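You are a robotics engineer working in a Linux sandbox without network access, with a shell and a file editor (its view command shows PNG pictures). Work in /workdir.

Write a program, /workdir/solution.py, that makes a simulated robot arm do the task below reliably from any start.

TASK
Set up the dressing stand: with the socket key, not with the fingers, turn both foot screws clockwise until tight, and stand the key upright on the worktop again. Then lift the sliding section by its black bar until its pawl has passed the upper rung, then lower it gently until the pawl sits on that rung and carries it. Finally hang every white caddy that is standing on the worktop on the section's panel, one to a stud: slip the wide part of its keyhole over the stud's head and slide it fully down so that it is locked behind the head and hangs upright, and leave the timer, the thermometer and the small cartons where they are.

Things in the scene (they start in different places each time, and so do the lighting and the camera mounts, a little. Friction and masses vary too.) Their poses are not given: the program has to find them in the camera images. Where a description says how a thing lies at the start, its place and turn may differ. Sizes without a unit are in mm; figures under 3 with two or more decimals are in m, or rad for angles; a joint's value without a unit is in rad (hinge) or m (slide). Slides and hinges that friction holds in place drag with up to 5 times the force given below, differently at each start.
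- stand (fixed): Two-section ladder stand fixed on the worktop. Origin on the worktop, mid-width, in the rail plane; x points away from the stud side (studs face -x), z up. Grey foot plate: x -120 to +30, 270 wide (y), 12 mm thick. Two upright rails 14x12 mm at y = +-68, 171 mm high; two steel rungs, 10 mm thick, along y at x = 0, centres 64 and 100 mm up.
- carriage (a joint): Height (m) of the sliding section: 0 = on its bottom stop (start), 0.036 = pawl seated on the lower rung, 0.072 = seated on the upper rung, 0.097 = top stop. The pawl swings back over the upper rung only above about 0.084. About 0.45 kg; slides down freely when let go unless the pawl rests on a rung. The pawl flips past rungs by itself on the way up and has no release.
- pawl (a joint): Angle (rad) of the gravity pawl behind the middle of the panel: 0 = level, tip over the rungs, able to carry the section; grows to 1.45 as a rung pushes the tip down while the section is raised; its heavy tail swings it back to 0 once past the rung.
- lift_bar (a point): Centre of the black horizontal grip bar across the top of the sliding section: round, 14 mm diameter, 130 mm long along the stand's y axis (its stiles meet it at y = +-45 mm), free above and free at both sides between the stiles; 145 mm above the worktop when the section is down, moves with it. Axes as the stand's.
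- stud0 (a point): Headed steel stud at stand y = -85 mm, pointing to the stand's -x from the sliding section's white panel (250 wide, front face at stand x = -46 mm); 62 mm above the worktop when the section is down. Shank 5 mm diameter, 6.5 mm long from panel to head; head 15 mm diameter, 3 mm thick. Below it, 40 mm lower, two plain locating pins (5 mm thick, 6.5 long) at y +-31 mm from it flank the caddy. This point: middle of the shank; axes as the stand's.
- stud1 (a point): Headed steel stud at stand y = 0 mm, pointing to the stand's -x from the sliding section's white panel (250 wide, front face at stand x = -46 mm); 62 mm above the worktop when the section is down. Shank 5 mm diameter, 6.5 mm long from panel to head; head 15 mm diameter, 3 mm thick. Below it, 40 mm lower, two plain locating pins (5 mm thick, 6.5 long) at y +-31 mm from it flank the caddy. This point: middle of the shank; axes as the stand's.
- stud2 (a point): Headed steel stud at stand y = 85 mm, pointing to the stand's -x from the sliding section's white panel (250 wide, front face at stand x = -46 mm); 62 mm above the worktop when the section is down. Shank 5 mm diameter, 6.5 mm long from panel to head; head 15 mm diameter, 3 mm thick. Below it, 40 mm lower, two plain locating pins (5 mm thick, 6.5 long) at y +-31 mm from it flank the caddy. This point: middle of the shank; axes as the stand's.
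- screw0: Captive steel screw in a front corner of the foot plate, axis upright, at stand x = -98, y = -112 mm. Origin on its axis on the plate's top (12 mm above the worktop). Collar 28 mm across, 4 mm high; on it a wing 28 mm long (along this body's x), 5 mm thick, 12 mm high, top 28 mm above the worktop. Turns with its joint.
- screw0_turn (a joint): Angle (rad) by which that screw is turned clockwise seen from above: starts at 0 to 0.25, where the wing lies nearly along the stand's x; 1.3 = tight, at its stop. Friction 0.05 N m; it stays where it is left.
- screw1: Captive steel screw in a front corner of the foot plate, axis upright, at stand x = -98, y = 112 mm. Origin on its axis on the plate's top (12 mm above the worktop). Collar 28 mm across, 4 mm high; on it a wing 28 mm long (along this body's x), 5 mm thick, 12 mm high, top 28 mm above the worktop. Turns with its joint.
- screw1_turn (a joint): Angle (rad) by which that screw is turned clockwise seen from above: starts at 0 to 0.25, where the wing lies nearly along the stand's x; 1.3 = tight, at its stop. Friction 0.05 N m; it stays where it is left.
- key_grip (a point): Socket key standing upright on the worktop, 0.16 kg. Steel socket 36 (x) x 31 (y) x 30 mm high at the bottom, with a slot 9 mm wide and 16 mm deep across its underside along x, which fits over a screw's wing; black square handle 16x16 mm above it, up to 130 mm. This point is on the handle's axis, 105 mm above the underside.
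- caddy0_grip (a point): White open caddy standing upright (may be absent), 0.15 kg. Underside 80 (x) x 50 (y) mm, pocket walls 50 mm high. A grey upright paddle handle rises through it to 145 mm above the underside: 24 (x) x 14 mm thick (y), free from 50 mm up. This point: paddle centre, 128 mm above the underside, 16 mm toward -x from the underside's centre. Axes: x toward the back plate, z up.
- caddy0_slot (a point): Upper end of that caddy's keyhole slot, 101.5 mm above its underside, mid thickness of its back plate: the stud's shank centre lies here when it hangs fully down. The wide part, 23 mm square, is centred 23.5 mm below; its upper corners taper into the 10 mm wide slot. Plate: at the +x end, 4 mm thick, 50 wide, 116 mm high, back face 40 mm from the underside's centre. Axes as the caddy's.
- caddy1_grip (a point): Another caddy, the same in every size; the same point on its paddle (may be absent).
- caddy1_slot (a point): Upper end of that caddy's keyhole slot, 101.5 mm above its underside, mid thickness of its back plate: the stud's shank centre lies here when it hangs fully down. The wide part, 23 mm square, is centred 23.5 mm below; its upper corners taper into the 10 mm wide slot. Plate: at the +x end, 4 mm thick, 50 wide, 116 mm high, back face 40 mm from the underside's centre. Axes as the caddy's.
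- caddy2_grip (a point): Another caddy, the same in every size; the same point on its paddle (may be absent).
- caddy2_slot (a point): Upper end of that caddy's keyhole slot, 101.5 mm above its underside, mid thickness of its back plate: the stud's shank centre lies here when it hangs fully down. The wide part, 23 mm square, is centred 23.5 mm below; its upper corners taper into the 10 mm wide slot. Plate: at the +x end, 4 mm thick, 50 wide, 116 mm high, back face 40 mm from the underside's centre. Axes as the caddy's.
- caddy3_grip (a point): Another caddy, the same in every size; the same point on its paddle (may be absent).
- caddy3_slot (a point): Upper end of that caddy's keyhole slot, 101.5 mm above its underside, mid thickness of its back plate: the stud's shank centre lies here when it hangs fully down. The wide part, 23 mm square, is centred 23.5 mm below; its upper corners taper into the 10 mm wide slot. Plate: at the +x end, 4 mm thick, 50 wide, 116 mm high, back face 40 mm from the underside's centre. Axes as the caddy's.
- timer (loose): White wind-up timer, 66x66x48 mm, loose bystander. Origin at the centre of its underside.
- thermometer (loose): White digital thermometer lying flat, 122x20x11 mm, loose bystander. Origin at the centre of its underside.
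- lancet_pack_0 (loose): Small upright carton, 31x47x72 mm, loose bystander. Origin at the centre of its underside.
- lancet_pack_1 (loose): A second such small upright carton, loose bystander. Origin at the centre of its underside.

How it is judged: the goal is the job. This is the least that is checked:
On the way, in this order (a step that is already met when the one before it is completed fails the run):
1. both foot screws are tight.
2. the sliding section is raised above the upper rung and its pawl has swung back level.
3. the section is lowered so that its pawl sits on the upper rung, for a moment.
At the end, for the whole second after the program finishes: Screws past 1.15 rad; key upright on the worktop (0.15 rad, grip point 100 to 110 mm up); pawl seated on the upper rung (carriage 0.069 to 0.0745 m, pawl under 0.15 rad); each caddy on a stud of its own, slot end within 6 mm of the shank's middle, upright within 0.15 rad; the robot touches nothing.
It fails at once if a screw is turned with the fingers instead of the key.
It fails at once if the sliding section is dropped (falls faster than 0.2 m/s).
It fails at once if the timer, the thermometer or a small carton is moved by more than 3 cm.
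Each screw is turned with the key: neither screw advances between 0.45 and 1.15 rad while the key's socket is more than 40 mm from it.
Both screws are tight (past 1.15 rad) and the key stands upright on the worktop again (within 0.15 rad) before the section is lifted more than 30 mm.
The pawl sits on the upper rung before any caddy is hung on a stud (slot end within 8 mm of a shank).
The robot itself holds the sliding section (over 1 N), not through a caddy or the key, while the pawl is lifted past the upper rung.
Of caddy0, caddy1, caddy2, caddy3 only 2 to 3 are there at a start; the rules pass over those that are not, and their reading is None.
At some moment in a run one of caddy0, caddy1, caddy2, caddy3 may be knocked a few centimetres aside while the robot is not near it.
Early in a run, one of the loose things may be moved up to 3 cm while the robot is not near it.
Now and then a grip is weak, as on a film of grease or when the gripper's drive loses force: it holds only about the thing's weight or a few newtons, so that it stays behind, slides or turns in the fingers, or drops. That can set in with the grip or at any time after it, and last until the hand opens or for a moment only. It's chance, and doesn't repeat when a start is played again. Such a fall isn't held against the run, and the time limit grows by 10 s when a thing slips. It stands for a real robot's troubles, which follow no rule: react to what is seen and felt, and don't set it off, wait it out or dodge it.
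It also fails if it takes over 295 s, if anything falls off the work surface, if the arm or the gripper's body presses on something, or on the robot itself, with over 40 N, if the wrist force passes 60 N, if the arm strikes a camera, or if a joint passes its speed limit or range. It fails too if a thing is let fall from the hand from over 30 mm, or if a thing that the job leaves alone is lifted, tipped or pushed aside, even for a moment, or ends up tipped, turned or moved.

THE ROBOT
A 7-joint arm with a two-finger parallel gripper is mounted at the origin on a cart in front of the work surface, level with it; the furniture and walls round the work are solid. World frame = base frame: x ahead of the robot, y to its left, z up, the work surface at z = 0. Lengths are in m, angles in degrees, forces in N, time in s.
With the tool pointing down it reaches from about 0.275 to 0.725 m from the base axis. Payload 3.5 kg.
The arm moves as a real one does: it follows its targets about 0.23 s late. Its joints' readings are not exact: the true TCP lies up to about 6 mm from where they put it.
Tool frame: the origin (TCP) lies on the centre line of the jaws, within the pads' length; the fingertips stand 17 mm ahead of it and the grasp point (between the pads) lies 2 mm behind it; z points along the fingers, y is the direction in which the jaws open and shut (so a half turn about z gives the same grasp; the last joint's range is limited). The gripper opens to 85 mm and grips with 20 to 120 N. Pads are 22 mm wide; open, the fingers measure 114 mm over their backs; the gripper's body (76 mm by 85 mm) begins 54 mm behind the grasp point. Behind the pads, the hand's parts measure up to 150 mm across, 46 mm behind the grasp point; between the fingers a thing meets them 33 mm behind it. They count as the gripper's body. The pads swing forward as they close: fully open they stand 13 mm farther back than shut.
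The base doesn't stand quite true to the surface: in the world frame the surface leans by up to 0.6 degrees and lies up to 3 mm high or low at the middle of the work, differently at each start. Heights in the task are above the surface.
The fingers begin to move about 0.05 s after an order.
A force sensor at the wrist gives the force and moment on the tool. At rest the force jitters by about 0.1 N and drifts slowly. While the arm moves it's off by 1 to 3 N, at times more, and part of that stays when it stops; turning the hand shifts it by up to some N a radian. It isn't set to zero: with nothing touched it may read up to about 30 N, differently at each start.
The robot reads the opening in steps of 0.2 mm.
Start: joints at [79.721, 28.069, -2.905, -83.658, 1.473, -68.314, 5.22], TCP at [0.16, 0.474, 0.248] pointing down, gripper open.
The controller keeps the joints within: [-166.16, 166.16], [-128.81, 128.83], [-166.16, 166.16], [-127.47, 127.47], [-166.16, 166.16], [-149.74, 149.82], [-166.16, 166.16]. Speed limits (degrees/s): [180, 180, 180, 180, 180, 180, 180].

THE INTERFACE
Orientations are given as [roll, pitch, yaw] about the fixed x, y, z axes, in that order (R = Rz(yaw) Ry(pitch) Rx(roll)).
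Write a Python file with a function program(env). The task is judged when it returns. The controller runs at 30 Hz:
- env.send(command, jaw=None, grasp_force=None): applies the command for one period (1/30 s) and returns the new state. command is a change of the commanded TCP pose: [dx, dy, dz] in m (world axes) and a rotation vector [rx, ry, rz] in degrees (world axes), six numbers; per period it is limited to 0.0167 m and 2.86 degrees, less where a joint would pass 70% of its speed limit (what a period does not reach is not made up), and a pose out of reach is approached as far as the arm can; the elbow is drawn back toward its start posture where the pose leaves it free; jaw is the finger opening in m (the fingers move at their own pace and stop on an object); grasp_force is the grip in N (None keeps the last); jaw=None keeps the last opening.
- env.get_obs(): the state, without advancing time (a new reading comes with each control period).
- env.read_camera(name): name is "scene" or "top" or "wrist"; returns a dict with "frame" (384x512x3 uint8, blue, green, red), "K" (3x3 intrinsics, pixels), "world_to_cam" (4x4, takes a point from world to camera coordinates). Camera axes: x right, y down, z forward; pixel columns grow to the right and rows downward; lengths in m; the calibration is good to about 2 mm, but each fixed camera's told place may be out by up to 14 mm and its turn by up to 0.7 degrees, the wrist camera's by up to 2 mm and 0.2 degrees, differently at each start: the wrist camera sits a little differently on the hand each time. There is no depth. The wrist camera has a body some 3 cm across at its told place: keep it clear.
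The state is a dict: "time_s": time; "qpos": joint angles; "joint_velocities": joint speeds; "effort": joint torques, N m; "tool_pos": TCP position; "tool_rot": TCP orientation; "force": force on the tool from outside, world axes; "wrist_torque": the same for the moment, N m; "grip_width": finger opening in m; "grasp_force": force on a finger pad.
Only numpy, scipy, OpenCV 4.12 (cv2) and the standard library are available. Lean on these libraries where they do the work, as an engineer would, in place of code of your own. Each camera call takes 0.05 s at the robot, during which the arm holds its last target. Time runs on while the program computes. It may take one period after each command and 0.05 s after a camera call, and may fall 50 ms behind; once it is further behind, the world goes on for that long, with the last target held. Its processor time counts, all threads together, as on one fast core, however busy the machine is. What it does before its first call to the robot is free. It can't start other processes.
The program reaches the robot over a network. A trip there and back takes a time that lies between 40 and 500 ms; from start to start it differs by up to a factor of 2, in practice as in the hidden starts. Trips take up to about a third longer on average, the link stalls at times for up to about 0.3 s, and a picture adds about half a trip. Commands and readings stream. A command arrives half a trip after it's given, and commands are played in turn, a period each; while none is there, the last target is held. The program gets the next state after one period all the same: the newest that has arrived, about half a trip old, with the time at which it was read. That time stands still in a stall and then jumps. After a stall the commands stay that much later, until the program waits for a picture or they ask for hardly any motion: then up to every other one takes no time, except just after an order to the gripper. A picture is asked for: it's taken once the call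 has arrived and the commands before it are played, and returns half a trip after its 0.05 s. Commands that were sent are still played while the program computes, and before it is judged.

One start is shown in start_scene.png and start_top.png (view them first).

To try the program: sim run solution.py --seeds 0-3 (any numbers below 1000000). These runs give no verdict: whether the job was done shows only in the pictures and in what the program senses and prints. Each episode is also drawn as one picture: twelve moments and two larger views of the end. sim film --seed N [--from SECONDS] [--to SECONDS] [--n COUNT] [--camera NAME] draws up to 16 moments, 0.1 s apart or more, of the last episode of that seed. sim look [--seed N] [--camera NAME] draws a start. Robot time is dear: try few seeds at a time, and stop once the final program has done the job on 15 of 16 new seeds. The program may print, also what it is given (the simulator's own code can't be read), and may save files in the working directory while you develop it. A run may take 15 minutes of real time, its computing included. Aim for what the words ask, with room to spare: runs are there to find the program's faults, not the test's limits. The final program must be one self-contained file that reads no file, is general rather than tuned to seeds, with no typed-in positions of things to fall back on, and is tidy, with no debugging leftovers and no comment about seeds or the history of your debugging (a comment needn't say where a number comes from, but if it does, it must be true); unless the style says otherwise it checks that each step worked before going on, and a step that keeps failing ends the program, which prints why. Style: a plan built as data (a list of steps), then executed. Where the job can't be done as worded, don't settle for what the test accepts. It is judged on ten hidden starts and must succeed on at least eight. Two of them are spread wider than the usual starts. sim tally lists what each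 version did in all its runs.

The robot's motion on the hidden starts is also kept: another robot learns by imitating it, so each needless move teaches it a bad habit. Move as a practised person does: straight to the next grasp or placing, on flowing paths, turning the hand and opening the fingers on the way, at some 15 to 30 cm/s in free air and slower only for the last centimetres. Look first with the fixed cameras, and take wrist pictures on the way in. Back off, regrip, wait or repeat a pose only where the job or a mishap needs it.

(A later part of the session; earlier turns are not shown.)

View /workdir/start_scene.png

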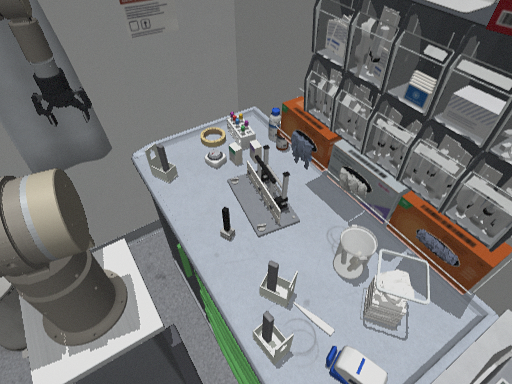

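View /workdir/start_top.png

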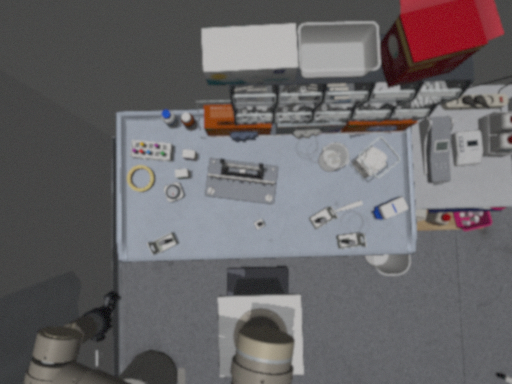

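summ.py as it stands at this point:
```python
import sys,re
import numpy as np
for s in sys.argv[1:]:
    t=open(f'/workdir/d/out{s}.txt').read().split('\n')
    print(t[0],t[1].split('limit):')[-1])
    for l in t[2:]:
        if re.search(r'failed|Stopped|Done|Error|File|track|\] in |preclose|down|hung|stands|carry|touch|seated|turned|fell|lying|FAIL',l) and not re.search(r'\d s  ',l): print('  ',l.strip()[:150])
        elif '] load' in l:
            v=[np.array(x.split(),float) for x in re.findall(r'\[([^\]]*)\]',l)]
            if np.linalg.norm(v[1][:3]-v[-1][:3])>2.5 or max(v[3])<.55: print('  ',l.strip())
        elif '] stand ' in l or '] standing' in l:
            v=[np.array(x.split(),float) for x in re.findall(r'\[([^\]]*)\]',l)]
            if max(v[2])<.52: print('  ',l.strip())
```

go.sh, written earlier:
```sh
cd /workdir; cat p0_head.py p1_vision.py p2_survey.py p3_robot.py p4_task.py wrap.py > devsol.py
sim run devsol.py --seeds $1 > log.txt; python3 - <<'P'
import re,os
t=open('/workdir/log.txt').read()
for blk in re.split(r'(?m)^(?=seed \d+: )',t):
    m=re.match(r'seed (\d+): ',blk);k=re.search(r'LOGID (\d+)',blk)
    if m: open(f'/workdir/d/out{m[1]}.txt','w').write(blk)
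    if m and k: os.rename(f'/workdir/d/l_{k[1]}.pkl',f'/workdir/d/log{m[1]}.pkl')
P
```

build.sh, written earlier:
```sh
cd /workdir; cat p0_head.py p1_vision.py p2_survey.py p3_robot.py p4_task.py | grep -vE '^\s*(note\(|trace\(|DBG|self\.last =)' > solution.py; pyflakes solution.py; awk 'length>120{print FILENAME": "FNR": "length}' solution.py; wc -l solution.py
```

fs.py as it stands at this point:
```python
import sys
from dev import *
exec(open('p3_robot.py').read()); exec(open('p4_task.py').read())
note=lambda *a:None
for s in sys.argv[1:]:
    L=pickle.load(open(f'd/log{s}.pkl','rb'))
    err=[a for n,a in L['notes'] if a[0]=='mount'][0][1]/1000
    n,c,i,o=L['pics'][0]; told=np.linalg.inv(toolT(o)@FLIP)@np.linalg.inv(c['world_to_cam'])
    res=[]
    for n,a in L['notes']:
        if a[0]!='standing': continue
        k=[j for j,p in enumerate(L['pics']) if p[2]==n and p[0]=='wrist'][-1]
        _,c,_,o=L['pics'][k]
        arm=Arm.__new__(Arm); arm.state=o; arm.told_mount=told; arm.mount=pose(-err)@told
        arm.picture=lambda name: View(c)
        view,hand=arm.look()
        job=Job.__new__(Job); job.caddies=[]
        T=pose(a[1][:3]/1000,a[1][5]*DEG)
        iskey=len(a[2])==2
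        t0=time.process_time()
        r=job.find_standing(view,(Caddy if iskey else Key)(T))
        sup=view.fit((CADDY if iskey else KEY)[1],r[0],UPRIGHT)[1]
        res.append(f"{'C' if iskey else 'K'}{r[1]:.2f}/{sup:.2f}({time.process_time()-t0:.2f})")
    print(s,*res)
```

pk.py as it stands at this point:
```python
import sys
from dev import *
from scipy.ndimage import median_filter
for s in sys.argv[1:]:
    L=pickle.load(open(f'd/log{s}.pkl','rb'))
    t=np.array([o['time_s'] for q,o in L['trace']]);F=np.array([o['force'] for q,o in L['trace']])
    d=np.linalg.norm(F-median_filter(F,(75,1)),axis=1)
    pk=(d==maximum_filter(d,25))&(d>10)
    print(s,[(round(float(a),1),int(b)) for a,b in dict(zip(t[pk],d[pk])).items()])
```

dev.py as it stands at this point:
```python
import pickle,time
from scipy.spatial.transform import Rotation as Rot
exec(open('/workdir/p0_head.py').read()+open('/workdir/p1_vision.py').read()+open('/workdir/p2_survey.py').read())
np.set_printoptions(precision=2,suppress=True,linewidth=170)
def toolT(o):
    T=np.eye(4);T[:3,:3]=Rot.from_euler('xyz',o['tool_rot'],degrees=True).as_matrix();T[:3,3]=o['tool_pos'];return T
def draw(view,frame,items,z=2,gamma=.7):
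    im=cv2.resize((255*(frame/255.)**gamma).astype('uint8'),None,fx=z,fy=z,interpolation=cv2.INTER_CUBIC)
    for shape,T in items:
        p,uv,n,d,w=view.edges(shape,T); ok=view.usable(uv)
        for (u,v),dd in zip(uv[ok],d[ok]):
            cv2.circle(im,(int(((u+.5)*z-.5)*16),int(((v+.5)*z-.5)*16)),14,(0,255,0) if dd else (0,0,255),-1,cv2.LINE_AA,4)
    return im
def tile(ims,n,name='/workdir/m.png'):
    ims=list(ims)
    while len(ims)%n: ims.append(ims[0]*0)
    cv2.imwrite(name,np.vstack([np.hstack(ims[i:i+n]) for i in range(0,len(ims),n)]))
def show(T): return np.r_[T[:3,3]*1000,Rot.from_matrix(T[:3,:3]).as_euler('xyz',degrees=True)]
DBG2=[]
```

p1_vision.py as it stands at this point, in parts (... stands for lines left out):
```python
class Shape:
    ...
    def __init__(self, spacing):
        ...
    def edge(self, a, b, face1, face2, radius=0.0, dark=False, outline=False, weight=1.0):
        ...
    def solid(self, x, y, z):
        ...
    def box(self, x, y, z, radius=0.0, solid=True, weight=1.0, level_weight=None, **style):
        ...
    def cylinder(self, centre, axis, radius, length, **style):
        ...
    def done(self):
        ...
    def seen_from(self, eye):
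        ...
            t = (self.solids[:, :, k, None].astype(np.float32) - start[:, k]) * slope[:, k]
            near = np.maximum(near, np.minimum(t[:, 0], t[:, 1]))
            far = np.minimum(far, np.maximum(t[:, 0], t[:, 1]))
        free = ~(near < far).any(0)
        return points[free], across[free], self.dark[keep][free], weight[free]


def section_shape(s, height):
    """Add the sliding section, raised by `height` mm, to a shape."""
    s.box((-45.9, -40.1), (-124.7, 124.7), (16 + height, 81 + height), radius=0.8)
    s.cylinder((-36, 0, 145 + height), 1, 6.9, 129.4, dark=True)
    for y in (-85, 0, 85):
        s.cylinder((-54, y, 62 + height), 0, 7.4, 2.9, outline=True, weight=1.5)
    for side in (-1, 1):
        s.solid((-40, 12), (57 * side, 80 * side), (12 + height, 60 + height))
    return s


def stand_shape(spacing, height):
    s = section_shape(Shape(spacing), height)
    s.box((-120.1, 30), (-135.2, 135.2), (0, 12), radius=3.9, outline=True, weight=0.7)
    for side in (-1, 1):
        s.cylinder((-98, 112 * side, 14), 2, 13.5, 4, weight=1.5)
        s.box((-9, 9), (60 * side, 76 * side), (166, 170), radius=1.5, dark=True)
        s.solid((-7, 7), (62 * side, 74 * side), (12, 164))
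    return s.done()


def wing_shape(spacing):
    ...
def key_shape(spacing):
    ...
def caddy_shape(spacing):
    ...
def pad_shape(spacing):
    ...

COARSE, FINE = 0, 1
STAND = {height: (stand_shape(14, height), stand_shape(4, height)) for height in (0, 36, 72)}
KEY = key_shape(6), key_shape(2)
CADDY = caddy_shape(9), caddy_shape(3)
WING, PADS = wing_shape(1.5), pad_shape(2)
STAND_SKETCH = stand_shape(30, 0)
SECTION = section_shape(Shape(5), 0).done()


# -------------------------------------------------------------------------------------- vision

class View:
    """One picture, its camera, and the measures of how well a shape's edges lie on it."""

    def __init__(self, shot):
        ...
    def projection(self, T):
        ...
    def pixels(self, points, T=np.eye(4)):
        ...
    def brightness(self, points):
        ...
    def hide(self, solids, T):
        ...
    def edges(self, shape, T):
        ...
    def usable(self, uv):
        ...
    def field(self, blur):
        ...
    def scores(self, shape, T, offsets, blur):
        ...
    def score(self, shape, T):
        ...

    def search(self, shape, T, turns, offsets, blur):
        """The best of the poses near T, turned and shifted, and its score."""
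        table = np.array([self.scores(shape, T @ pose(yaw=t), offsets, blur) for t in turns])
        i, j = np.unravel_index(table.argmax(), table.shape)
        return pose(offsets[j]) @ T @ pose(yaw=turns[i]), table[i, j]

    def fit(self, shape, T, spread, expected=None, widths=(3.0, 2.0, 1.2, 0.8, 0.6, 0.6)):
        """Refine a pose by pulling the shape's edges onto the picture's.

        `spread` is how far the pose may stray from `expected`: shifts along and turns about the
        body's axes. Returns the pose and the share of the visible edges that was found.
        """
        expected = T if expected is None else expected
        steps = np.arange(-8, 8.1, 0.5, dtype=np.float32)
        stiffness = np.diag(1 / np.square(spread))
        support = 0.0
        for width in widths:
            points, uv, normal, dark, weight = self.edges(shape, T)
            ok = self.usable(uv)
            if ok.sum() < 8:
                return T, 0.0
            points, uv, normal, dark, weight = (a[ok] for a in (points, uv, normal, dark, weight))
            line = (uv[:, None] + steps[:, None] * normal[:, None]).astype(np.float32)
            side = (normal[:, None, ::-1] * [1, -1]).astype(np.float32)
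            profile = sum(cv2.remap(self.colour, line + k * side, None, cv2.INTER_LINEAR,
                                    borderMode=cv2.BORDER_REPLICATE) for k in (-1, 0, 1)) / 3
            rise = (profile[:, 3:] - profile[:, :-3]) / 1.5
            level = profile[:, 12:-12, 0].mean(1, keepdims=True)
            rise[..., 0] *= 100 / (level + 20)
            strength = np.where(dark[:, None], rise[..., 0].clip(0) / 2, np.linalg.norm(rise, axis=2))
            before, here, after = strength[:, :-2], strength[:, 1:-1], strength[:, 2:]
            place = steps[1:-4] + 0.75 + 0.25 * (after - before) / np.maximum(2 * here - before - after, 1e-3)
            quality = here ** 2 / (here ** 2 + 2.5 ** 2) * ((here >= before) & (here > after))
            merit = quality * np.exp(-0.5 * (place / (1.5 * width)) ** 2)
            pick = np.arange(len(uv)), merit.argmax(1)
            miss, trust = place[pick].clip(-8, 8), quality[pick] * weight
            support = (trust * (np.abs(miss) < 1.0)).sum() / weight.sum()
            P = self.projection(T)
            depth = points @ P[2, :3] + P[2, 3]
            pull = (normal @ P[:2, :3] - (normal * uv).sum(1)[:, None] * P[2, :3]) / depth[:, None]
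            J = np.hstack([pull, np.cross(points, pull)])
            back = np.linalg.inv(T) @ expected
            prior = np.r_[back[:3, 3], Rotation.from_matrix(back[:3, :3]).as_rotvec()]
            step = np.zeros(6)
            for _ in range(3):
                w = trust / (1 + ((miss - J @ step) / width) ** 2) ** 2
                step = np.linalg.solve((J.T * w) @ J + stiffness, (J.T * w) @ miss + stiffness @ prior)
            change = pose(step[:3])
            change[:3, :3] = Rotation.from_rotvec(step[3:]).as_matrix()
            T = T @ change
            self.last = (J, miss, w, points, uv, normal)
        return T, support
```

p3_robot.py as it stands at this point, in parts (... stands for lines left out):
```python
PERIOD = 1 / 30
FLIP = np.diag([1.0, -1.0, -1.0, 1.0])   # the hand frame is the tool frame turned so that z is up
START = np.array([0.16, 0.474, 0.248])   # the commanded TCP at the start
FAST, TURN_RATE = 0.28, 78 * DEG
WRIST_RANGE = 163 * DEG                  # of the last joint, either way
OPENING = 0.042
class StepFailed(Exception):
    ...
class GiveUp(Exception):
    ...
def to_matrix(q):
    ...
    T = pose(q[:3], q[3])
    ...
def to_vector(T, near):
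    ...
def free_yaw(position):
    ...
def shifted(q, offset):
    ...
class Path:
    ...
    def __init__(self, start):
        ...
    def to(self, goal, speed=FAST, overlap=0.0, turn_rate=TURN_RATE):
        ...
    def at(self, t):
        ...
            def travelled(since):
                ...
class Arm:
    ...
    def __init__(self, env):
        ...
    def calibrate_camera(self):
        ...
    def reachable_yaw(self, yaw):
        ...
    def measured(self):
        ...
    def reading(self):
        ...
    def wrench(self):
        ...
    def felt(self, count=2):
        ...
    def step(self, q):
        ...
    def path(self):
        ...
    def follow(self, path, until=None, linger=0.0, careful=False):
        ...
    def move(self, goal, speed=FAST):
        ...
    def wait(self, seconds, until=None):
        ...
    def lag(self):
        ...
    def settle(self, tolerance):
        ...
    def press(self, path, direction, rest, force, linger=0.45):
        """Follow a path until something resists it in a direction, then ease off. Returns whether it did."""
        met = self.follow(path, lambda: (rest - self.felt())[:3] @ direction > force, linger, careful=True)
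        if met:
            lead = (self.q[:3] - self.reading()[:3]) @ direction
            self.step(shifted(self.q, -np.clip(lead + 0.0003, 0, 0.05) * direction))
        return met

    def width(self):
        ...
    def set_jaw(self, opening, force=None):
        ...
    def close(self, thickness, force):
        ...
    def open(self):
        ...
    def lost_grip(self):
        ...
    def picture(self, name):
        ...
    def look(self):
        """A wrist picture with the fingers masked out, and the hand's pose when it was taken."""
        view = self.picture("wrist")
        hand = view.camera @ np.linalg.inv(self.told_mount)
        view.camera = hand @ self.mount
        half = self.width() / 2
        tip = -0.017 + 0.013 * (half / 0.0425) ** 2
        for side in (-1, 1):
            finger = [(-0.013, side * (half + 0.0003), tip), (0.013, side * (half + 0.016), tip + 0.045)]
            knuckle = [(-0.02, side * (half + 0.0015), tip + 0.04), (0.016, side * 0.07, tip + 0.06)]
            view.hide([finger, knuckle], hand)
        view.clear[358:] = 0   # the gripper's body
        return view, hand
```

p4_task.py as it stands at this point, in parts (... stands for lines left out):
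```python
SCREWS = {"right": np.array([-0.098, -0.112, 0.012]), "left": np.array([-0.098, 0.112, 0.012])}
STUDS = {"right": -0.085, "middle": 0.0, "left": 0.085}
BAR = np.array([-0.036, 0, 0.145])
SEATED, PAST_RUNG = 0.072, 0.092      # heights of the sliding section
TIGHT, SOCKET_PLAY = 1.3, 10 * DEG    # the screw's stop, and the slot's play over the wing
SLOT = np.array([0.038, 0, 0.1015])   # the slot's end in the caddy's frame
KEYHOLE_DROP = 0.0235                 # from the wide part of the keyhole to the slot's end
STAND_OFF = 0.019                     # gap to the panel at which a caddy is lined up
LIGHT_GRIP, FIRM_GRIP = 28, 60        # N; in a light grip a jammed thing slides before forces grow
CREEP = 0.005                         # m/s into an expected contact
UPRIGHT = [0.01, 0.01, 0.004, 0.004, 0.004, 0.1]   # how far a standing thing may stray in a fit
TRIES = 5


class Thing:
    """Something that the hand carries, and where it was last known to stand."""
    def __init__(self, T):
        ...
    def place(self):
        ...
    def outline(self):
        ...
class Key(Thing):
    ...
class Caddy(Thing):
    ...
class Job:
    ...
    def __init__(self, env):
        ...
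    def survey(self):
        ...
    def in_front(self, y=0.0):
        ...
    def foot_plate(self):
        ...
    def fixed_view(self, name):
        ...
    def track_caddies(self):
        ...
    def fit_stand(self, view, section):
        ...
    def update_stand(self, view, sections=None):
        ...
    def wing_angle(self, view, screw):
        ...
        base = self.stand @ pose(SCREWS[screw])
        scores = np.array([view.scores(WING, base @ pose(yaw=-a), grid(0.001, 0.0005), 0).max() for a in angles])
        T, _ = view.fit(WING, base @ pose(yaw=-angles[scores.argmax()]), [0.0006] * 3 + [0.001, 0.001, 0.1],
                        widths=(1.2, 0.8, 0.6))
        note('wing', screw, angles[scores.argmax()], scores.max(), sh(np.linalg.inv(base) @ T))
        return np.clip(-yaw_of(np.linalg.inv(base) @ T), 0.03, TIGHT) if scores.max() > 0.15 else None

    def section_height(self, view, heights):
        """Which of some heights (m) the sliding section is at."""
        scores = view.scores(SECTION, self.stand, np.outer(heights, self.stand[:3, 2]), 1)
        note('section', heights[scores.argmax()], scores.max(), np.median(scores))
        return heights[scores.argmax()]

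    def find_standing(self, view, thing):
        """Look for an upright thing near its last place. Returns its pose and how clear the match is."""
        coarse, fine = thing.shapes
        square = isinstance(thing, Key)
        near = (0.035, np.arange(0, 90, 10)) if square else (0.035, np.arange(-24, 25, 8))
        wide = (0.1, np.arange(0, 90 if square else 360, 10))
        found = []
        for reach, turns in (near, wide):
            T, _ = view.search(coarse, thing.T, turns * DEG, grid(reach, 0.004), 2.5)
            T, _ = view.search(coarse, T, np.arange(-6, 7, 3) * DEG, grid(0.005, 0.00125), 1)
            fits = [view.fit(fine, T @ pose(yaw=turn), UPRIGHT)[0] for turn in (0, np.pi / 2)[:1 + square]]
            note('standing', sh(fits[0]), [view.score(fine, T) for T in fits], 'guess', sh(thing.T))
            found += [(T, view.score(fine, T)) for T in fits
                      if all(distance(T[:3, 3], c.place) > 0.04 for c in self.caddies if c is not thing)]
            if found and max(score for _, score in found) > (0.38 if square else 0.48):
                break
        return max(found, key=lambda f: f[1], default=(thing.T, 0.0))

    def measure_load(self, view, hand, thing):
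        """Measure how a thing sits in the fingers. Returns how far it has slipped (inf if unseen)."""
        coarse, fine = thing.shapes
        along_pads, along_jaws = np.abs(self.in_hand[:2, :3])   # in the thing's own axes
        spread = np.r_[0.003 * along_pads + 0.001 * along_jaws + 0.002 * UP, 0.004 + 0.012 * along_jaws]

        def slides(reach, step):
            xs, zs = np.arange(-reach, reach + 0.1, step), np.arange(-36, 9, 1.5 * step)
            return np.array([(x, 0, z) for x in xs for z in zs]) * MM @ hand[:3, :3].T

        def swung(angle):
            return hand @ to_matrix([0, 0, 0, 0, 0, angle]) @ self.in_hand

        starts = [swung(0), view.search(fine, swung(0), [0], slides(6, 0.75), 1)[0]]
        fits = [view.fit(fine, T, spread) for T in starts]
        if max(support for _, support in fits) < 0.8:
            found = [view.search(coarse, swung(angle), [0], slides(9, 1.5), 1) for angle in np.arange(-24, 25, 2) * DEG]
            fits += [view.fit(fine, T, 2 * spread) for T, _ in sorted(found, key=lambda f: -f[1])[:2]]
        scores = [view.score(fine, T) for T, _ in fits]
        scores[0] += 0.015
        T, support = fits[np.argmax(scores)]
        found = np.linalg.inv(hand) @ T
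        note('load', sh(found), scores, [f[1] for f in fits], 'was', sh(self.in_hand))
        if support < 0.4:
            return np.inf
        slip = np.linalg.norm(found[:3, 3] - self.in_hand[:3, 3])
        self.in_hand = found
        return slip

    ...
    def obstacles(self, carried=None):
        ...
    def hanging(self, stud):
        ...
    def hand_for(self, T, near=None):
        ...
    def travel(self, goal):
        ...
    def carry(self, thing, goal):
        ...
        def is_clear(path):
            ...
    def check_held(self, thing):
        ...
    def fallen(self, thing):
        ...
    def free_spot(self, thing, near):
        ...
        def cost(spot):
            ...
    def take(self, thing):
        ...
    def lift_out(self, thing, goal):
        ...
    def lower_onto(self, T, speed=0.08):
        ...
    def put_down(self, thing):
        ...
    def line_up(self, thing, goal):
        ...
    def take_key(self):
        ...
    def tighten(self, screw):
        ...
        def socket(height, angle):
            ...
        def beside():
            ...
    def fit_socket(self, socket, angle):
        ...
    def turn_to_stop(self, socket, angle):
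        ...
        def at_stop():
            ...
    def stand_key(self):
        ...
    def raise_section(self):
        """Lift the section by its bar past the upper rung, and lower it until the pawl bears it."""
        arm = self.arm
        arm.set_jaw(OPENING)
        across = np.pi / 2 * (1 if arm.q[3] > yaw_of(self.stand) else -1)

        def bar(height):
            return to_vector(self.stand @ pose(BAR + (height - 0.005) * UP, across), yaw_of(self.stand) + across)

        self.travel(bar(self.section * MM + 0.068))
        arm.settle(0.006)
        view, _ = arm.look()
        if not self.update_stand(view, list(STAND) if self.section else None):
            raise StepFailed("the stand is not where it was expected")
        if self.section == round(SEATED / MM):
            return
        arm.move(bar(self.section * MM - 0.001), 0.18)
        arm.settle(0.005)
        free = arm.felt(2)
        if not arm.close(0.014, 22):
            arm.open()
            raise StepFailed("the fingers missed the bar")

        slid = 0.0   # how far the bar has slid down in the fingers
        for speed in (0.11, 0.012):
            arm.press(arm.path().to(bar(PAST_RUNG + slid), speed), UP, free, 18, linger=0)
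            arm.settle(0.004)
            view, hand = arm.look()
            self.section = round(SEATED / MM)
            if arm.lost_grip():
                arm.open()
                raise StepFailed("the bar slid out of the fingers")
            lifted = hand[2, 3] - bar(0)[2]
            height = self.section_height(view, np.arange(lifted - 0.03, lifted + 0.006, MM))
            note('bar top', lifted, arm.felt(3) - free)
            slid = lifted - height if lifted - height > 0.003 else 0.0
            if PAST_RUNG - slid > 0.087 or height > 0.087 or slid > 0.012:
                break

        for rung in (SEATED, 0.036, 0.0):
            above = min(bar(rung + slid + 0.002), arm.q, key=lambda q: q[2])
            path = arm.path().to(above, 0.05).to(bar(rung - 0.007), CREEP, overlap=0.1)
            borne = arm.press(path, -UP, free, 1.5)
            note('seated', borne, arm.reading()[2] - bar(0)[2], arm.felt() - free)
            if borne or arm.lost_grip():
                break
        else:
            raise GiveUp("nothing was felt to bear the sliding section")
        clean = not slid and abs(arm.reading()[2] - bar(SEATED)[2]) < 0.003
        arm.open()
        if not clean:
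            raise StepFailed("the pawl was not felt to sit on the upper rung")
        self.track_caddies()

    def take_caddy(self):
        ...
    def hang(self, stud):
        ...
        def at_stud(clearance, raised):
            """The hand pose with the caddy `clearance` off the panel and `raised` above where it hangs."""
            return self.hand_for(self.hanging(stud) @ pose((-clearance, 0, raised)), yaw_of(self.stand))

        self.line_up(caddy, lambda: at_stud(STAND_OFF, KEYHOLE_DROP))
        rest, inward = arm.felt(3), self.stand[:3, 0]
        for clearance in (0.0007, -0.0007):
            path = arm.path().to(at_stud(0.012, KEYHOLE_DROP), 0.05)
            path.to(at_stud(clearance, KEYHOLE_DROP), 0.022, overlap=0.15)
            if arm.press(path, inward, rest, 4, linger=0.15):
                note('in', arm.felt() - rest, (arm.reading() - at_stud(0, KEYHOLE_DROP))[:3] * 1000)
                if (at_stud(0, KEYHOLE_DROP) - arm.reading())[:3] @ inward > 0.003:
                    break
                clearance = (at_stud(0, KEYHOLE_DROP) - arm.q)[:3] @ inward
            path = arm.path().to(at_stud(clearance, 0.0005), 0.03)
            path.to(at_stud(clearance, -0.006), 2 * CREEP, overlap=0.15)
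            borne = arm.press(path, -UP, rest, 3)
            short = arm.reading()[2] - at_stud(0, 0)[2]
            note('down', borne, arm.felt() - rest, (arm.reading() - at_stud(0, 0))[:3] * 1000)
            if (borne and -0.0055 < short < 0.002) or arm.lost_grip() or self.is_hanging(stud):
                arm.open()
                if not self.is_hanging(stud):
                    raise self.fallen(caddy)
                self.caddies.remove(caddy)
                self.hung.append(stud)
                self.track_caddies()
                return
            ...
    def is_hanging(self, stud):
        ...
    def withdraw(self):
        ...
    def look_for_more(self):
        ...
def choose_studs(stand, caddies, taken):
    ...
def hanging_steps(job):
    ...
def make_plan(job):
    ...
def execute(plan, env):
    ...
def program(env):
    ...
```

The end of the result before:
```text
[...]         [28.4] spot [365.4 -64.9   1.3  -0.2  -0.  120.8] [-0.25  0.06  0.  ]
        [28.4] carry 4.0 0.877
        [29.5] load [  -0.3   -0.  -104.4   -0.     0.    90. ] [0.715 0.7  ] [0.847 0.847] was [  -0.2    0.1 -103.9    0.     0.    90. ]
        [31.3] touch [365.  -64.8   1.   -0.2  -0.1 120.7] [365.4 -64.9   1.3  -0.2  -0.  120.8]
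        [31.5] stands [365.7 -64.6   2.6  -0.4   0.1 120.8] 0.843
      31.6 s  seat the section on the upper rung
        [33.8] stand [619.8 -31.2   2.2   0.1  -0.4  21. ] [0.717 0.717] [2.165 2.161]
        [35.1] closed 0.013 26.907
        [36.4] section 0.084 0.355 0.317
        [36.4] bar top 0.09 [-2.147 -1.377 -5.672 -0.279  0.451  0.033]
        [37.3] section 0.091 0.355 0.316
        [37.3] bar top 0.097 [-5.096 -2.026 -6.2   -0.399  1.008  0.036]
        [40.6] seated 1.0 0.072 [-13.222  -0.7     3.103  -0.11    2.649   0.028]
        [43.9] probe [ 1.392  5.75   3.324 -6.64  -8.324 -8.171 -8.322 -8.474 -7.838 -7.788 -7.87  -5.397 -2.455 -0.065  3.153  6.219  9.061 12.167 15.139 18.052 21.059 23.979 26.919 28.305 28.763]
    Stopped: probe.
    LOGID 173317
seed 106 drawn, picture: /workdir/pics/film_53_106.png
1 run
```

```bash
cd /workdir && cat > ld.py <<'P'
import sys
from dev import *
exec(open('p3_robot.py').read()); exec(open('p4_task.py').read())
note=lambda *a:None
sh=show
def fromsh(v):
    T=pose(np.array(v[:3])/1000); T[:3,:3]=Rot.from_euler('xyz',v[3:],degrees=True).as_matrix(); return T
want=sys.argv[1]
for s in sys.argv[2:]:
    L=pickle.load(open(f'd/log{s}.pkl','rb'))
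    err=[a for n,a in L['notes'] if a[0]=='mount'][0][1]/1000
    n,c,i,o=L['pics'][0]; told=np.linalg.inv(toolT(o)@FLIP)@np.linalg.inv(c['world_to_cam'])
    job=Job.__new__(Job); new=[];old=[]; fresh=False
    for n,a in L['notes']:
        if a[0]=='preclose': dz=a[3][2]; fresh=True
        if a[0]!='load': continue
        was=fromsh(a[-1]); key=abs(a[-1][0])<8 and a[-1][2]>-117
        if fresh:
            if abs(a[-1][2]+103)<1e-6 or abs(a[-1][2]+120)<1e-6: was[2,3]+=dz/1000
            job.in_hand=was; iskey=key
            if iskey==(want=='key'): new.append('|');old.append('|')
        fresh=False
        if iskey!=(want=='key'): continue
        k=[j for j,p in enumerate(L['pics']) if p[2]==n and p[0]=='wrist'][-1]
        _,c,_,o=L['pics'][k]
        arm=Arm.__new__(Arm); arm.state=o; arm.told_mount=told; arm.mount=pose(-err)@told
        arm.picture=lambda name: View(c)
        view,hand=arm.look()
        r=job.measure_load(view,hand,(Key if iskey else Caddy)(np.eye(4)))
        f=lambda v:f"{v[0]:5.1f},{v[1]:4.1f},{v[2]:6.1f},{(v[3] if abs(v[5])>45 else v[4]):4.1f}"
        new.append(f(show(job.in_hand))+('!' if r>.004 else ' ')); old.append(f(a[1])+' ')
    print(f'{s:>3} old',*old); print('    new',*new)
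P
python3 - <<'P'
def rep(a,b,n=1):
    global s
    assert s.count(a)==n,(a,s.count(a))
    s=s.replace(a,b)
def between(a,b,new):
    global s
    i=s.index(a); j=s.index(b,i)
    s=s[:i]+new+s[j:]
s=open('p1_vision.py').read()
rep("def fit(self, shape, T, spread, expected=None, widths","def fit(self, shape, T, spread, expected=None, pivot=(0, 0, 0), widths")
rep('''        `spread` is how far the pose may stray from `expected`: shifts along and turns about the
        body's axes. Returns the pose and the share of the visible edges that was found.''','''        `spread` is how far the pose may stray from `expected`: shifts of the pivot along the body's
        axes, and turns about them. Returns the pose and the share of the visible edges that was found.''')
rep("        stiffness = np.diag(1 / np.square(spread))\n",'''        about_pivot = np.eye(6)
        about_pivot[:3, 3:] = np.cross(np.eye(3), pivot).T
        stiffness = (about_pivot.T / np.square(spread)) @ about_pivot
''')
rep("SECTION = section_shape(Shape(5), 0).done()\n","")
between("def section_shape","    s.box((-45.9",'''def stand_shape(spacing, height):
    """The stand with its sliding section raised by `height` mm."""
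    s = Shape(spacing)
''')
between("    for side in (-1, 1):\n        s.solid((-40, 12)","    s.box((-120.1","")
rep('''        s.solid((-7, 7), (62 * side, 74 * side), (12, 164))
''','''        s.solid((-7, 7), (62 * side, 74 * side), (12, 164))
        s.solid((-40, 12), (57 * side, 80 * side), (12 + height, 60 + height))
''')
open('p1_vision.py','w').write(s)

s=open('p3_robot.py').read()
rep('''        met = self.follow(path, lambda: (rest - self.felt())[:3] @ direction > force, linger, careful=True)
''','''        met = self.follow(path, lambda: (rest - self.felt())[:3] @ direction > force or self.lost_grip(),
                          linger, careful=True)
''')
rep('"""Follow a path until something resists it in a direction, then ease off. Returns whether it did."""','"""Follow a path until something resists it in a direction or the grip is lost, then ease off.\n\n        Returns whether it stopped early.\n        """')
open('p3_robot.py','w').write(s)

s=open('p4_task.py').read()
between("    def section_height","    def find_standing","")
between("        if not arm.close(0.014, 22):","        self.track_caddies()\n\n    def take_caddy",'''        if not arm.close(0.014, BAR_GRIP):
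            arm.open()
            raise StepFailed("the fingers missed the bar")

        self.section = round(SEATED / MM)   # if the step fails, the next look shows where it really is
        arm.press(arm.path().to(bar(PAST_RUNG), 0.11), UP, free, 18, linger=0.35)   # the pawl swings back meanwhile
        for rung in (SEATED, 0.036, 0.0):
            above = min(bar(rung + 0.002), arm.q, key=lambda q: q[2])
            path = arm.path().to(above, 0.05).to(bar(rung - 0.007), CREEP, overlap=0.1)
            if arm.lost_grip() or arm.press(path, -UP, free, 1.5):
                break
        else:
            raise GiveUp("nothing was felt to bear the sliding section")
        note('seated', arm.reading()[2] - bar(0)[2], arm.felt() - free)
        seated = not arm.lost_grip() and abs(arm.reading()[2] - bar(SEATED)[2]) < 0.003
        arm.open()
        if not seated:
            raise StepFailed("the pawl was not felt to sit on the upper rung")
''')
rep('''LIGHT_GRIP, FIRM_GRIP = 28, 60        # N; in a light grip a jammed thing slides before forces grow
''','''BAR_GRIP, LIGHT_GRIP = 22, 28         # N; in such a grip a jammed thing slides before forces grow
FIRM_GRIP = 60                        # N, for turning the key
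''')
rep("spread = np.r_[0.003 * along_pads + 0.001 * along_jaws + 0.002 * UP, 0.004 + 0.012 * along_jaws]","spread = np.r_[SP * along_pads + 0.001 * along_jaws + SZ * UP, 0.004 + SR * along_jaws]")
rep("fits = [view.fit(fine, T, spread) for T in starts]","fits = [view.fit(fine, T, spread, pivot=thing.grip) for T in starts]")
rep("view.fit(fine, T, 2 * spread) for","view.fit(fine, T, 2 * spread, pivot=thing.grip) for")
rep('''        scores = [view.score(fine, T) for T, _ in fits]
        scores[0] += 0.015
''','''        sideways = [(apply(T, thing.grip) - apply(swung(0), thing.grip)) @ hand[:3, 0] for T, _ in fits]
        scores = [view.score(fine, T) - PEN * abs(shift) for (T, _), shift in zip(fits, sideways)]
        scores[0] += BON
''')
open('p4_task.py','w').write(s)
P
sed -i 's/^want=/import os;SP,SZ,SR,PEN,BON=eval(os.environ["PAR"])\nwant=/' ld.py
python3 -c "
import numpy as np
p=np.array([1,2,3.]);w=np.array([.3,-1,2]);print(np.cross(np.eye(3),p).T@w,np.cross(w,p))"
PAR=.0003,.002,.012,15,.02 python3 ld.py key 4 5 6 7 8 9 10 11 12 13 14 15 16 17 18 19 106
```

```text
[-7.   1.1  1.6] [-7.   1.1  1.6]
  4 old |   0.6, 0.0,-103.8,-0.1    0.5, 0.0,-104.5,-0.2    0.5, 0.1,-104.1,-0.1    0.5, 0.0,-104.4,-0.2    0.6, 0.1,-103.8,-0.1 
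    new |   0.5, 0.1,-104.3,-0.2    0.5, 0.0,-104.5,-0.2    0.5, 0.1,-104.4,-0.2    0.5, 0.1,-104.5,-0.2    0.5, 0.1,-104.2,-0.2 
  5 old |   0.7, 0.6,-103.4, 0.1    0.7, 0.5,-103.3, 0.2    0.4,-0.1,-104.9, 0.3    0.6, 0.5,-103.7, 0.3    0.5,-0.5,-105.2, 0.5 
    new |   0.5, 0.5,-104.9, 0.0    0.5, 0.5,-104.8, 0.0    0.4,-0.0,-105.2, 0.2    0.5, 0.5,-104.8, 0.1    0.5,-0.5,-105.0, 0.4 
  6 old |   0.5, 0.4,-102.0, 0.1    0.9, 0.5,-107.6,-0.0    0.9, 0.5,-107.6,-0.0    0.8, 0.6,-107.7,-0.0    0.8, 0.5,-107.8,-0.1    0.7, 0.6,-108.0,-0.1 
    new |   0.4, 0.4,-102.9,-0.1    0.7, 0.5,-108.6,-0.3!   0.8, 0.6,-108.5,-0.3    0.7, 0.6,-108.4,-0.2    0.7, 0.6,-108.4,-0.2    0.7, 0.6,-108.4,-0.2 
  7 old
    new
  8 old
    new
  9 old
    new
 10 old |   0.7, 0.4,-102.7,-0.0    0.8, 0.5,-102.5,-0.0    0.4, 0.1,-103.7,-0.2    0.7, 0.5,-102.9,-0.1    0.4, 0.2,-103.7,-0.2 
    new |   0.6, 0.4,-103.5,-0.3    0.7, 0.5,-103.5,-0.3    0.4, 0.2,-103.6,-0.2    0.6, 0.5,-103.6,-0.3    0.4, 0.3,-103.5,-0.2 
 11 old |  -1.2,-0.7,-110.2,-1.2  |  -0.8,-1.0,-109.4,-1.3   -0.6,-0.9,-108.6,-1.1   -0.2,-0.2,-106.3,-0.4   -0.4,-0.9,-107.1,-0.6   -0.4,-0.9,-107.2,-0.6 
    new |  -0.4, 0.5,-105.3, 0.2  |   0.1,-0.8,-104.8,-0.1    0.0,-0.7,-104.9,-0.1   -0.0,-0.1,-104.9,-0.0   -0.0,-0.8,-105.0,-0.0   -0.1,-0.7,-105.4,-0.1 
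 12 old |   0.5, 0.0,-102.6, 0.1    0.5, 0.1,-102.2, 0.2    0.4,-1.0,-103.9, 0.3    0.1,-1.1,-105.7, 0.5    0.2,-0.7,-105.3, 0.5 
    new |   0.5, 0.0,-103.1, 0.1    0.4, 0.1,-103.1, 0.1    0.5,-0.9,-103.4, 0.3    0.5,-1.1,-103.4, 0.4    0.5,-0.6,-103.6, 0.5 
 13 old |   0.3, 0.2,-102.1, 0.2    0.3, 0.1,-101.8, 0.3    0.4,-0.1,-102.2, 0.2    0.3,-0.0,-101.7, 0.4    0.5,-0.1,-101.7, 0.3 
    new |   0.2, 0.2,-103.0,-0.1    0.2, 0.0,-102.9,-0.0    0.3,-0.1,-103.0,-0.1    0.2,-0.1,-102.8, 0.0    0.3,-0.1,-102.8,-0.0 
 14 old |  -0.1, 0.4,-102.5, 0.2   -0.1, 0.3,-102.5, 0.2   -0.4,-0.8,-103.9,-0.2   -0.5, 0.1,-104.3,-0.3   -0.5, 0.2,-104.8,-0.5   -0.6,-0.9,-105.3,-0.6 
    new |  -0.2, 0.4,-102.7, 0.1   -0.2, 0.3,-102.7, 0.1   -0.3,-0.8,-102.9, 0.1   -0.2, 0.2,-102.9, 0.1   -0.2, 0.3,-102.9, 0.1   -0.2,-0.2,-102.9, 0.1 
 15 old |   1.7, 0.9,-101.9,-0.0    1.7, 0.8,-101.7,-0.0    1.3, 0.1,-103.4, 0.1    1.6, 0.7,-102.3, 0.0    1.2, 0.4,-103.3, 0.1 
    new |   1.3, 0.9,-104.4,-0.1    1.3, 0.8,-104.3,-0.1    1.2, 0.1,-104.5,-0.0    1.3, 0.7,-104.2,-0.1    1.1, 0.4,-104.3,-0.1 
 16 old |   0.7, 0.2,-103.9,-0.2    0.6, 0.1,-104.8,-0.4    0.6, 0.1,-104.5,-0.2    0.6, 0.1,-105.1,-0.5    0.5, 0.1,-104.8,-0.3    0.6, 0.2,-104.4,-0.3 
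    new |   0.7, 0.1,-104.5,-0.3    0.6, 0.2,-104.7,-0.3    0.6, 0.2,-104.7,-0.3    0.6, 0.2,-104.8,-0.4    0.6, 0.1,-104.7,-0.3    0.6, 0.2,-104.6,-0.3 
 17 old |   1.0, 0.0,-102.4, 0.1    0.9,-0.2,-102.1, 0.2    1.1,-0.3,-101.9, 0.3    0.9,-0.2,-101.7, 0.4    1.1,-0.3,-101.6, 0.5    1.1,-0.4,-101.5, 0.5 
    new |   0.9, 0.0,-103.0, 0.1    0.8,-0.2,-102.9, 0.2    0.9,-0.3,-103.0, 0.2    0.8,-0.2,-102.9, 0.3    0.9,-0.4,-102.9, 0.3    0.9,-0.4,-102.7, 0.4 
 18 old |   1.4, 0.2,-100.5,-0.8    1.5, 0.2,-100.7,-0.9    1.2, 0.3,-101.1,-0.9    1.4, 0.4,-101.1,-1.0    1.3, 0.2,-100.8,-0.8    1.3, 0.3,-100.9,-0.9 
    new |   1.4, 0.2,-100.3,-0.8    1.5, 0.2,-100.5,-0.8    1.3, 0.4,-100.5,-0.8    1.5, 0.4,-100.6,-0.9    1.3, 0.2,-100.5,-0.8    1.4, 0.3,-100.4,-0.8 
 19 old |   0.2, 0.5,-102.7,-0.2    0.2, 0.4,-102.7,-0.1   -0.5,-0.6,-108.0,-1.7   -0.2, 0.3,-105.5,-1.0   -0.3,-0.5,-106.4,-1.2    0.0, 0.4,-104.3,-0.7 
    new |   0.2, 0.6,-102.6,-0.1    0.2, 0.4,-102.7,-0.1    0.3, 0.5,-102.7,-0.2    0.2, 0.4,-102.7,-0.1   -0.5,-0.6,-107.2,-1.5!  -0.4, 0.4,-107.0,-1.4 
106 old |   0.5, 0.3,-105.3,-0.4   -0.3,-0.7,-110.3,-1.7   -0.3,-0.7,-110.1,-1.7   -0.3,-0.7,-110.3,-1.8   -1.3,-1.0,-115.4,-3.1   -0.2,-0.3,-109.5,-1.5  |   0.3, 0.1,-102.8, 0.2    0.1, 0.2,-103.5, 0.0   -0.2, 0.1,-103.9, 0.0   -0.3,-0.0,-104.4,-0.0 
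    new |   0.6, 0.3,-105.0,-0.3    0.7, 0.3,-105.2,-0.4    0.7, 0.3,-105.2,-0.4    0.5, 0.3,-105.1,-0.3    0.7, 0.3,-105.2,-0.4    0.6,-0.1,-105.4,-0.4  |   0.1, 0.2,-103.7,-0.0    0.1, 0.2,-103.7,-0.0   -0.1, 0.1,-103.7, 0.1   -0.2,-0.0,-103.9, 0.1
```

```bash
cd /workdir && sed -i 's/view.fit(fine, T, 2 \* spread, pivot/view.fit(fine, T, spread, pivot/' p4_task.py; PAR=.0003,.002,.012,20,.02 python3 ld.py key 6 11 19 106 | grep new; PAR=.0003,.002,.012,20,.02 python3 ld.py caddy 4 5 6 10 11 12 13 14 15 16 17 18 19
```

```text
    new |   0.4, 0.4,-102.9,-0.1    0.7, 0.5,-108.6,-0.3!   0.8, 0.6,-108.5,-0.3    0.7, 0.6,-108.4,-0.2    0.7, 0.6,-108.4,-0.2    0.7, 0.6,-108.4,-0.2 
    new |  -0.4, 0.5,-105.3, 0.2  |   0.1,-0.8,-104.8,-0.1    0.0,-0.7,-104.9,-0.1   -0.0,-0.1,-104.9,-0.0   -0.0,-0.8,-105.0,-0.0   -0.1,-0.7,-105.4,-0.1 
    new |   0.2, 0.6,-102.6,-0.1    0.2, 0.4,-102.7,-0.1    0.3, 0.5,-102.7,-0.2    0.2, 0.4,-102.7,-0.1    0.2,-0.5,-102.8,-0.2    0.2, 0.5,-102.7,-0.2 
    new |   0.6, 0.3,-105.0,-0.3    0.7, 0.3,-105.2,-0.4    0.7, 0.3,-105.2,-0.4    0.5, 0.3,-105.1,-0.3    0.7, 0.3,-105.2,-0.4    0.6,-0.1,-105.4,-0.4  |   0.1, 0.2,-103.7,-0.0    0.1, 0.2,-103.7,-0.0   -0.1, 0.1,-103.7, 0.1   -0.2,-0.0,-103.9, 0.1 
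  4 old |  10.5, 0.0,-121.0, 2.3   10.3, 0.0,-121.4, 2.5  |  16.1, 0.1,-121.0, 0.2   16.0, 0.0,-121.7, 0.2  |  15.6, 0.0,-119.9,-0.1   15.5,-0.1,-120.3,-0.1 
    new |  10.5, 0.1,-120.6, 2.4!  10.3, 0.1,-121.3, 2.5  |  16.1, 0.0,-121.3, 0.1   16.0, 0.0,-121.7, 0.2  |  15.6, 0.2,-118.6,-0.0   15.5,-0.0,-119.9,-0.1 
  5 old |  16.9,-0.3,-117.2,-0.7   17.0,-0.6,-117.0,-0.7  |  16.9,-0.1,-120.0,-0.3   16.9,-0.2,-120.0,-0.3 
    new |  17.0,-0.2,-116.0,-0.6   17.1,-0.5,-116.7,-0.7  |  16.9,-0.1,-119.8,-0.3   16.9,-0.2,-120.0,-0.3 
  6 old |  16.3,-0.0,-120.8, 0.2   16.2,-0.2,-121.8, 0.1  |  -3.2, 0.1,-123.5, 8.3  |  16.3, 0.1,-121.3,-0.1   15.9, 0.1,-122.1, 0.1 
    new |  16.3,-0.1,-121.4, 0.1   16.2,-0.2,-122.0, 0.1  |  -2.9, 0.2,-123.8, 8.2! |  16.3, 0.1,-121.3,-0.1   15.9, 0.1,-122.1, 0.1 
 10 old |  16.4, 0.5,-119.1,-0.2   16.3, 0.2,-120.2,-0.2  |   7.5, 0.2,-121.2, 3.9  |  16.4, 0.3,-120.7,-0.2   16.5, 0.2,-121.0,-0.3 
    new |  16.4, 0.5,-119.0,-0.2   16.3, 0.2,-120.1,-0.2  |   7.5, 0.3,-121.1, 3.9! |  16.4, 0.3,-120.5,-0.2   16.5, 0.2,-120.9,-0.3 
 11 old |  15.4,-0.9,-118.4, 0.2   15.5,-0.9,-118.0, 0.1  |  18.4,-0.1,-120.7,-0.4   18.3,-0.2,-120.9,-0.3  |  16.3, 0.1,-118.4,-0.8   16.3,-0.0,-118.7,-0.6 
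    new |  15.4,-1.0,-118.2, 0.2   15.5,-0.9,-117.9, 0.1  |  18.3,-0.1,-120.5,-0.1   18.2,-0.2,-120.9,-0.2  |  16.3, 0.1,-117.8,-0.7   16.3,-0.0,-118.8,-0.6 
 12 old |  16.8,-0.3,-118.2,-0.2   16.9,-0.6,-118.9,-0.2  |  17.6,-0.0,-119.2,-1.0   17.8,-0.2,-119.3,-1.1  |  14.2, 0.2,-121.1, 0.5    9.8,-0.0,-123.2, 2.5    9.3,-0.1,-123.5, 2.7 
    new |  16.8,-0.3,-118.2,-0.2   16.9,-0.6,-118.9,-0.2  |  17.6, 0.0,-118.5,-1.0   17.8,-0.1,-119.1,-1.1  |  14.2, 0.3,-120.7, 0.6    9.8,-0.0,-123.1, 2.5!   9.3,-0.1,-123.5, 2.7 
 13 old |  16.1,-0.0,-121.2,-0.1   15.7,-0.0,-121.5, 0.0  |  16.2,-0.0,-121.2, 0.1   15.9,-0.1,-121.5, 0.2  |  15.8,-0.0,-121.4,-0.2   15.8,-0.1,-121.5,-0.2 
    new |  16.1,-0.0,-121.1,-0.1   15.7,-0.0,-121.4, 0.1  |  16.2,-0.0,-121.3, 0.0   15.9,-0.1,-121.6, 0.2  |  15.8, 0.0,-121.0,-0.1   15.8,-0.1,-121.3,-0.2 
 14 old |  17.7, 0.1,-118.5,-0.9   17.8, 0.2,-118.3,-0.9  |  16.5, 0.2,-119.7,-0.6   16.2, 0.4,-119.3,-0.5 
    new |  17.8, 0.2,-118.0,-0.9   17.8, 0.2,-118.3,-0.9  |  16.5, 0.2,-119.8,-0.6   16.2, 0.4,-119.3,-0.5 
 15 old |  17.1, 0.5,-121.1,-0.4   17.0, 0.6,-120.8,-0.3  |  17.9, 0.2,-118.6, 0.7   17.8, 0.2,-117.8, 0.7 
    new |  17.1, 0.5,-121.3,-0.4   17.0, 0.6,-120.9,-0.3  |  17.9, 0.2,-118.7, 0.6   17.8, 0.3,-117.8, 0.7 
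 16 old |  16.1,-0.3,-121.0,-0.2   16.1,-0.4,-121.4,-0.2  |  16.8,-0.4,-119.6,-0.2   16.8,-0.5,-120.1,-0.2  |  16.3,-0.2,-121.1,-0.5   16.3,-0.3,-121.0,-0.5 
    new |  16.1,-0.3,-120.8,-0.2   16.1,-0.4,-121.3,-0.2  |  16.8,-0.4,-119.8,-0.3   16.8,-0.6,-120.1,-0.3  |  16.3,-0.2,-120.7,-0.3   16.3,-0.3,-120.9,-0.4 
 17 old |  14.9,-0.4,-120.0, 0.2   14.8,-0.6,-121.0, 0.1  |  16.3, 0.1,-119.7,-0.2   16.0,-0.0,-120.2,-0.1 
    new |  14.9,-0.3,-119.0, 0.2   14.8,-0.7,-120.7, 0.2  |  16.3, 0.1,-119.6,-0.2   16.0,-0.0,-120.2,-0.1 
 18 old |  16.7,-0.2,-119.0,-1.0   16.8,-0.3,-118.9,-1.0  |  16.6, 0.2,-120.0,-0.9   16.6, 0.3,-119.7,-0.9 
    new |  16.7,-0.2,-118.5,-0.9   16.8,-0.3,-118.7,-1.0  |  16.6, 0.2,-120.3,-0.9   16.6, 0.3,-119.9,-0.9 
 19 old |  18.2,-0.6,-117.2,-0.8   18.1,-0.7,-117.2,-0.7  |  16.3,-0.2,-121.5,-1.0   16.4,-0.3,-121.5,-1.0 
    new |  18.2,-0.7,-117.6,-0.8   18.1,-0.8,-117.4,-0.7  |  16.3,-0.2,-121.1,-0.9   16.4,-0.3,-121.3,-1.0
```

```bash
cd /workdir && python3 - <<'P'
s=open('p4_task.py').read()
def rep(a,b,n=1):
    global s
    assert s.count(a)==n,(a,s.count(a))
    s=s.replace(a,b)
rep("SP * along_pads + 0.001 * along_jaws + SZ * UP, 0.004 + SR * along_jaws]","0.0003 * along_pads + 0.001 * along_jaws + 0.002 * UP, 0.004 + 0.012 * along_jaws]")
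rep("        sideways = [","        # A thing slides down or swings in the fingers far more readily than it shifts sideways.\n        sideways = [")
rep("PEN * abs","20 * abs"); rep("+= BON","+= 0.02")
open('p4_task.py','w').write(s)
P
bash build.sh; bash go.sh 106; python3 summ.py 106; python3 pk.py 106; grep " s  " d/out106.txt; sed -n '/^def stand_shape/,/^def wing/p' solution.py;  python3 - <<'P'
import pickle,numpy as np
L=pickle.load(open('/workdir/d/log106.pkl','rb'))
n=[n for n,a in L['notes'] if a[0]=='seated'][0]
z0=L['trace'][n-1][1]['tool_pos'][2]
for q,o in L['trace'][n-90:n+6:4]: print(round(o['time_s'],2),round((o['tool_pos'][2]-z0)*1000+72,1),np.round(o['force'],1))
P
```

```text
1351 solution.py
seed 106: ran (52.68 s, 1.52 s of it while the program computed)  {'wrist_N': 19.21, 'joint_speed': 0.48}
   [4.9] preclose [ 453.6 -141.4    3.4   -0.4    0.1  122.2] 0.83 [-0.341 -0.533 -1.641] 0.006
   [6.2] carry 4.0 1.182
   [11.6] turned 1.0 1.477 [0.337 0.345 0.349 0.343 0.35  0.453] 0.015
   [12.3] carry 1.0 1.238
   [18.0] turned 1.0 1.479 [0.363 0.36  0.37  0.375 0.375 0.491] 0.015
   [18.7] carry 4.0 0.878
   [21.9] touch [364.7 -64.8   2.9  -0.2  -0.  121.2] [365.1 -64.6   3.4  -0.2  -0.  121.3]
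   [22.0] stands [365.3 -65.1   2.9  -0.4   0.2 122. ] 0.838
   [28.7] seated 0.072 [-9.46   0.869  2.957  0.11   1.887  0.036]
   [32.9] preclose [ 491.1 -277.9    0.5    0.8   -0.2  -71. ] 0.901 [-0.418  0.006 -0.077] 0.006
   [33.8] carry 1.0 1.658
   [38.6] down 1.0 [-1.986  0.785  7.129  0.225 -0.003  0.053] [-0.7   -0.673  0.198]
   [38.8] hung [-2.4 -1.2 -0.2 -0.1 -3.   0.1] 0.855
   [41.9] standing [460.6 342.7   3.9  -0.    0.  -50.3] [0.16] guess [429.7 352.1   2.7   0.    0.  -54. ]
   [43.3] preclose [497.5 376.5   4.2   0.9  -0.1 -49.3] 0.903 [-0.515 -0.673  0.397] 0.008
   [44.2] carry 1.0 1.952
   [49.3] down 1.0 [-1.06  -0.334  5.956  0.111  0.011  0.047] [-0.678 -0.466 -0.848]
   [49.5] hung [-2.6 -0.6 -0.7  0.  -3.   0.1] 0.871
   Done.
106 [(22.0, 23), (33.4, 13), (38.8, 14), (44.0, 12), (49.4, 14)]
       0.8 s  take the key
       6.3 s  tighten the right screw
      12.6 s  tighten the left screw
      18.9 s  stand the key on the worktop
      22.2 s  seat the section on the upper rung
      29.1 s  take a caddy
      34.0 s  hang it on the right stud
      39.2 s  take a caddy
      44.4 s  hang it on the left stud
      49.7 s  withdraw
      50.5 s  look for caddies left standing
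def stand_shape(spacing, height):
    """The stand with its sliding section raised by `height` mm."""
    s = Shape(spacing)
    s.box((-45.9, -40.1), (-124.7, 124.7), (16 + height, 81 + height), radius=0.8)
    s.cylinder((-36, 0, 145 + height), 1, 6.9, 129.4, dark=True)
    for y in (-85, 0, 85):
        s.cylinder((-54, y, 62 + height), 0, 7.4, 2.9, outline=True, weight=1.5)
    s.box((-120.1, 30), (-135.2, 135.2), (0, 12), radius=3.9, outline=True, weight=0.7)
    for side in (-1, 1):
        s.cylinder((-98, 112 * side, 14), 2, 13.5, 4, weight=1.5)
        s.box((-9, 9), (60 * side, 76 * side), (166, 170), radius=1.5, dark=True)
        s.solid((-7, 7), (62 * side, 74 * side), (12, 164))
        s.solid((-40, 12), (57 * side, 80 * side), (12 + height, 60 + height))
    return s.done()


def wing_shape(spacing):
25.77 0.0 [ 2.  -5.2  4.9]
25.91 0.0 [ 0.3 -5.1  3.2]
26.04 2.1 [ 7.1 -7.3 -5.3]
26.18 13.0 [ 5.3 -6.6 -4.7]
26.31 26.7 [ 4.6 -5.9 -5.7]
26.44 41.6 [ 4.  -3.1 -4.3]
26.57 56.0 [ 4.  -5.5 -4.6]
26.7 71.3 [ 2.1 -6.4 -5.4]
26.83 84.5 [-0.8 -5.5 -3.4]
26.97 89.5 [-1.1 -6.2 -3.6]
27.1 90.6 [-1.4 -7.2 -4. ]
27.24 91.3 [-2.2 -5.4 -3.9]
27.37 91.5 [-3.  -5.3 -3.2]
27.51 88.5 [-8.1 -5.  -2.1]
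27.64 82.3 [-7.  -5.8 -2.7]
27.77 77.7 [-6.3 -5.5 -3.3]
27.91 75.8 [-6.7 -5.6 -3. ]
28.04 74.8 [-6.9 -5.5 -3.2]
28.17 74.1 [-6.8 -5.3 -3. ]
28.3 73.4 [-6.8 -5.3 -3.2]
28.43 72.7 [-6.9 -5.6 -3.1]
28.57 72.1 [-7.8 -5.2 -0. ]
28.71 72.0 [-9.3 -4.4  4.5]
28.84 71.9 [-11.2  -3.7   9.6]
```

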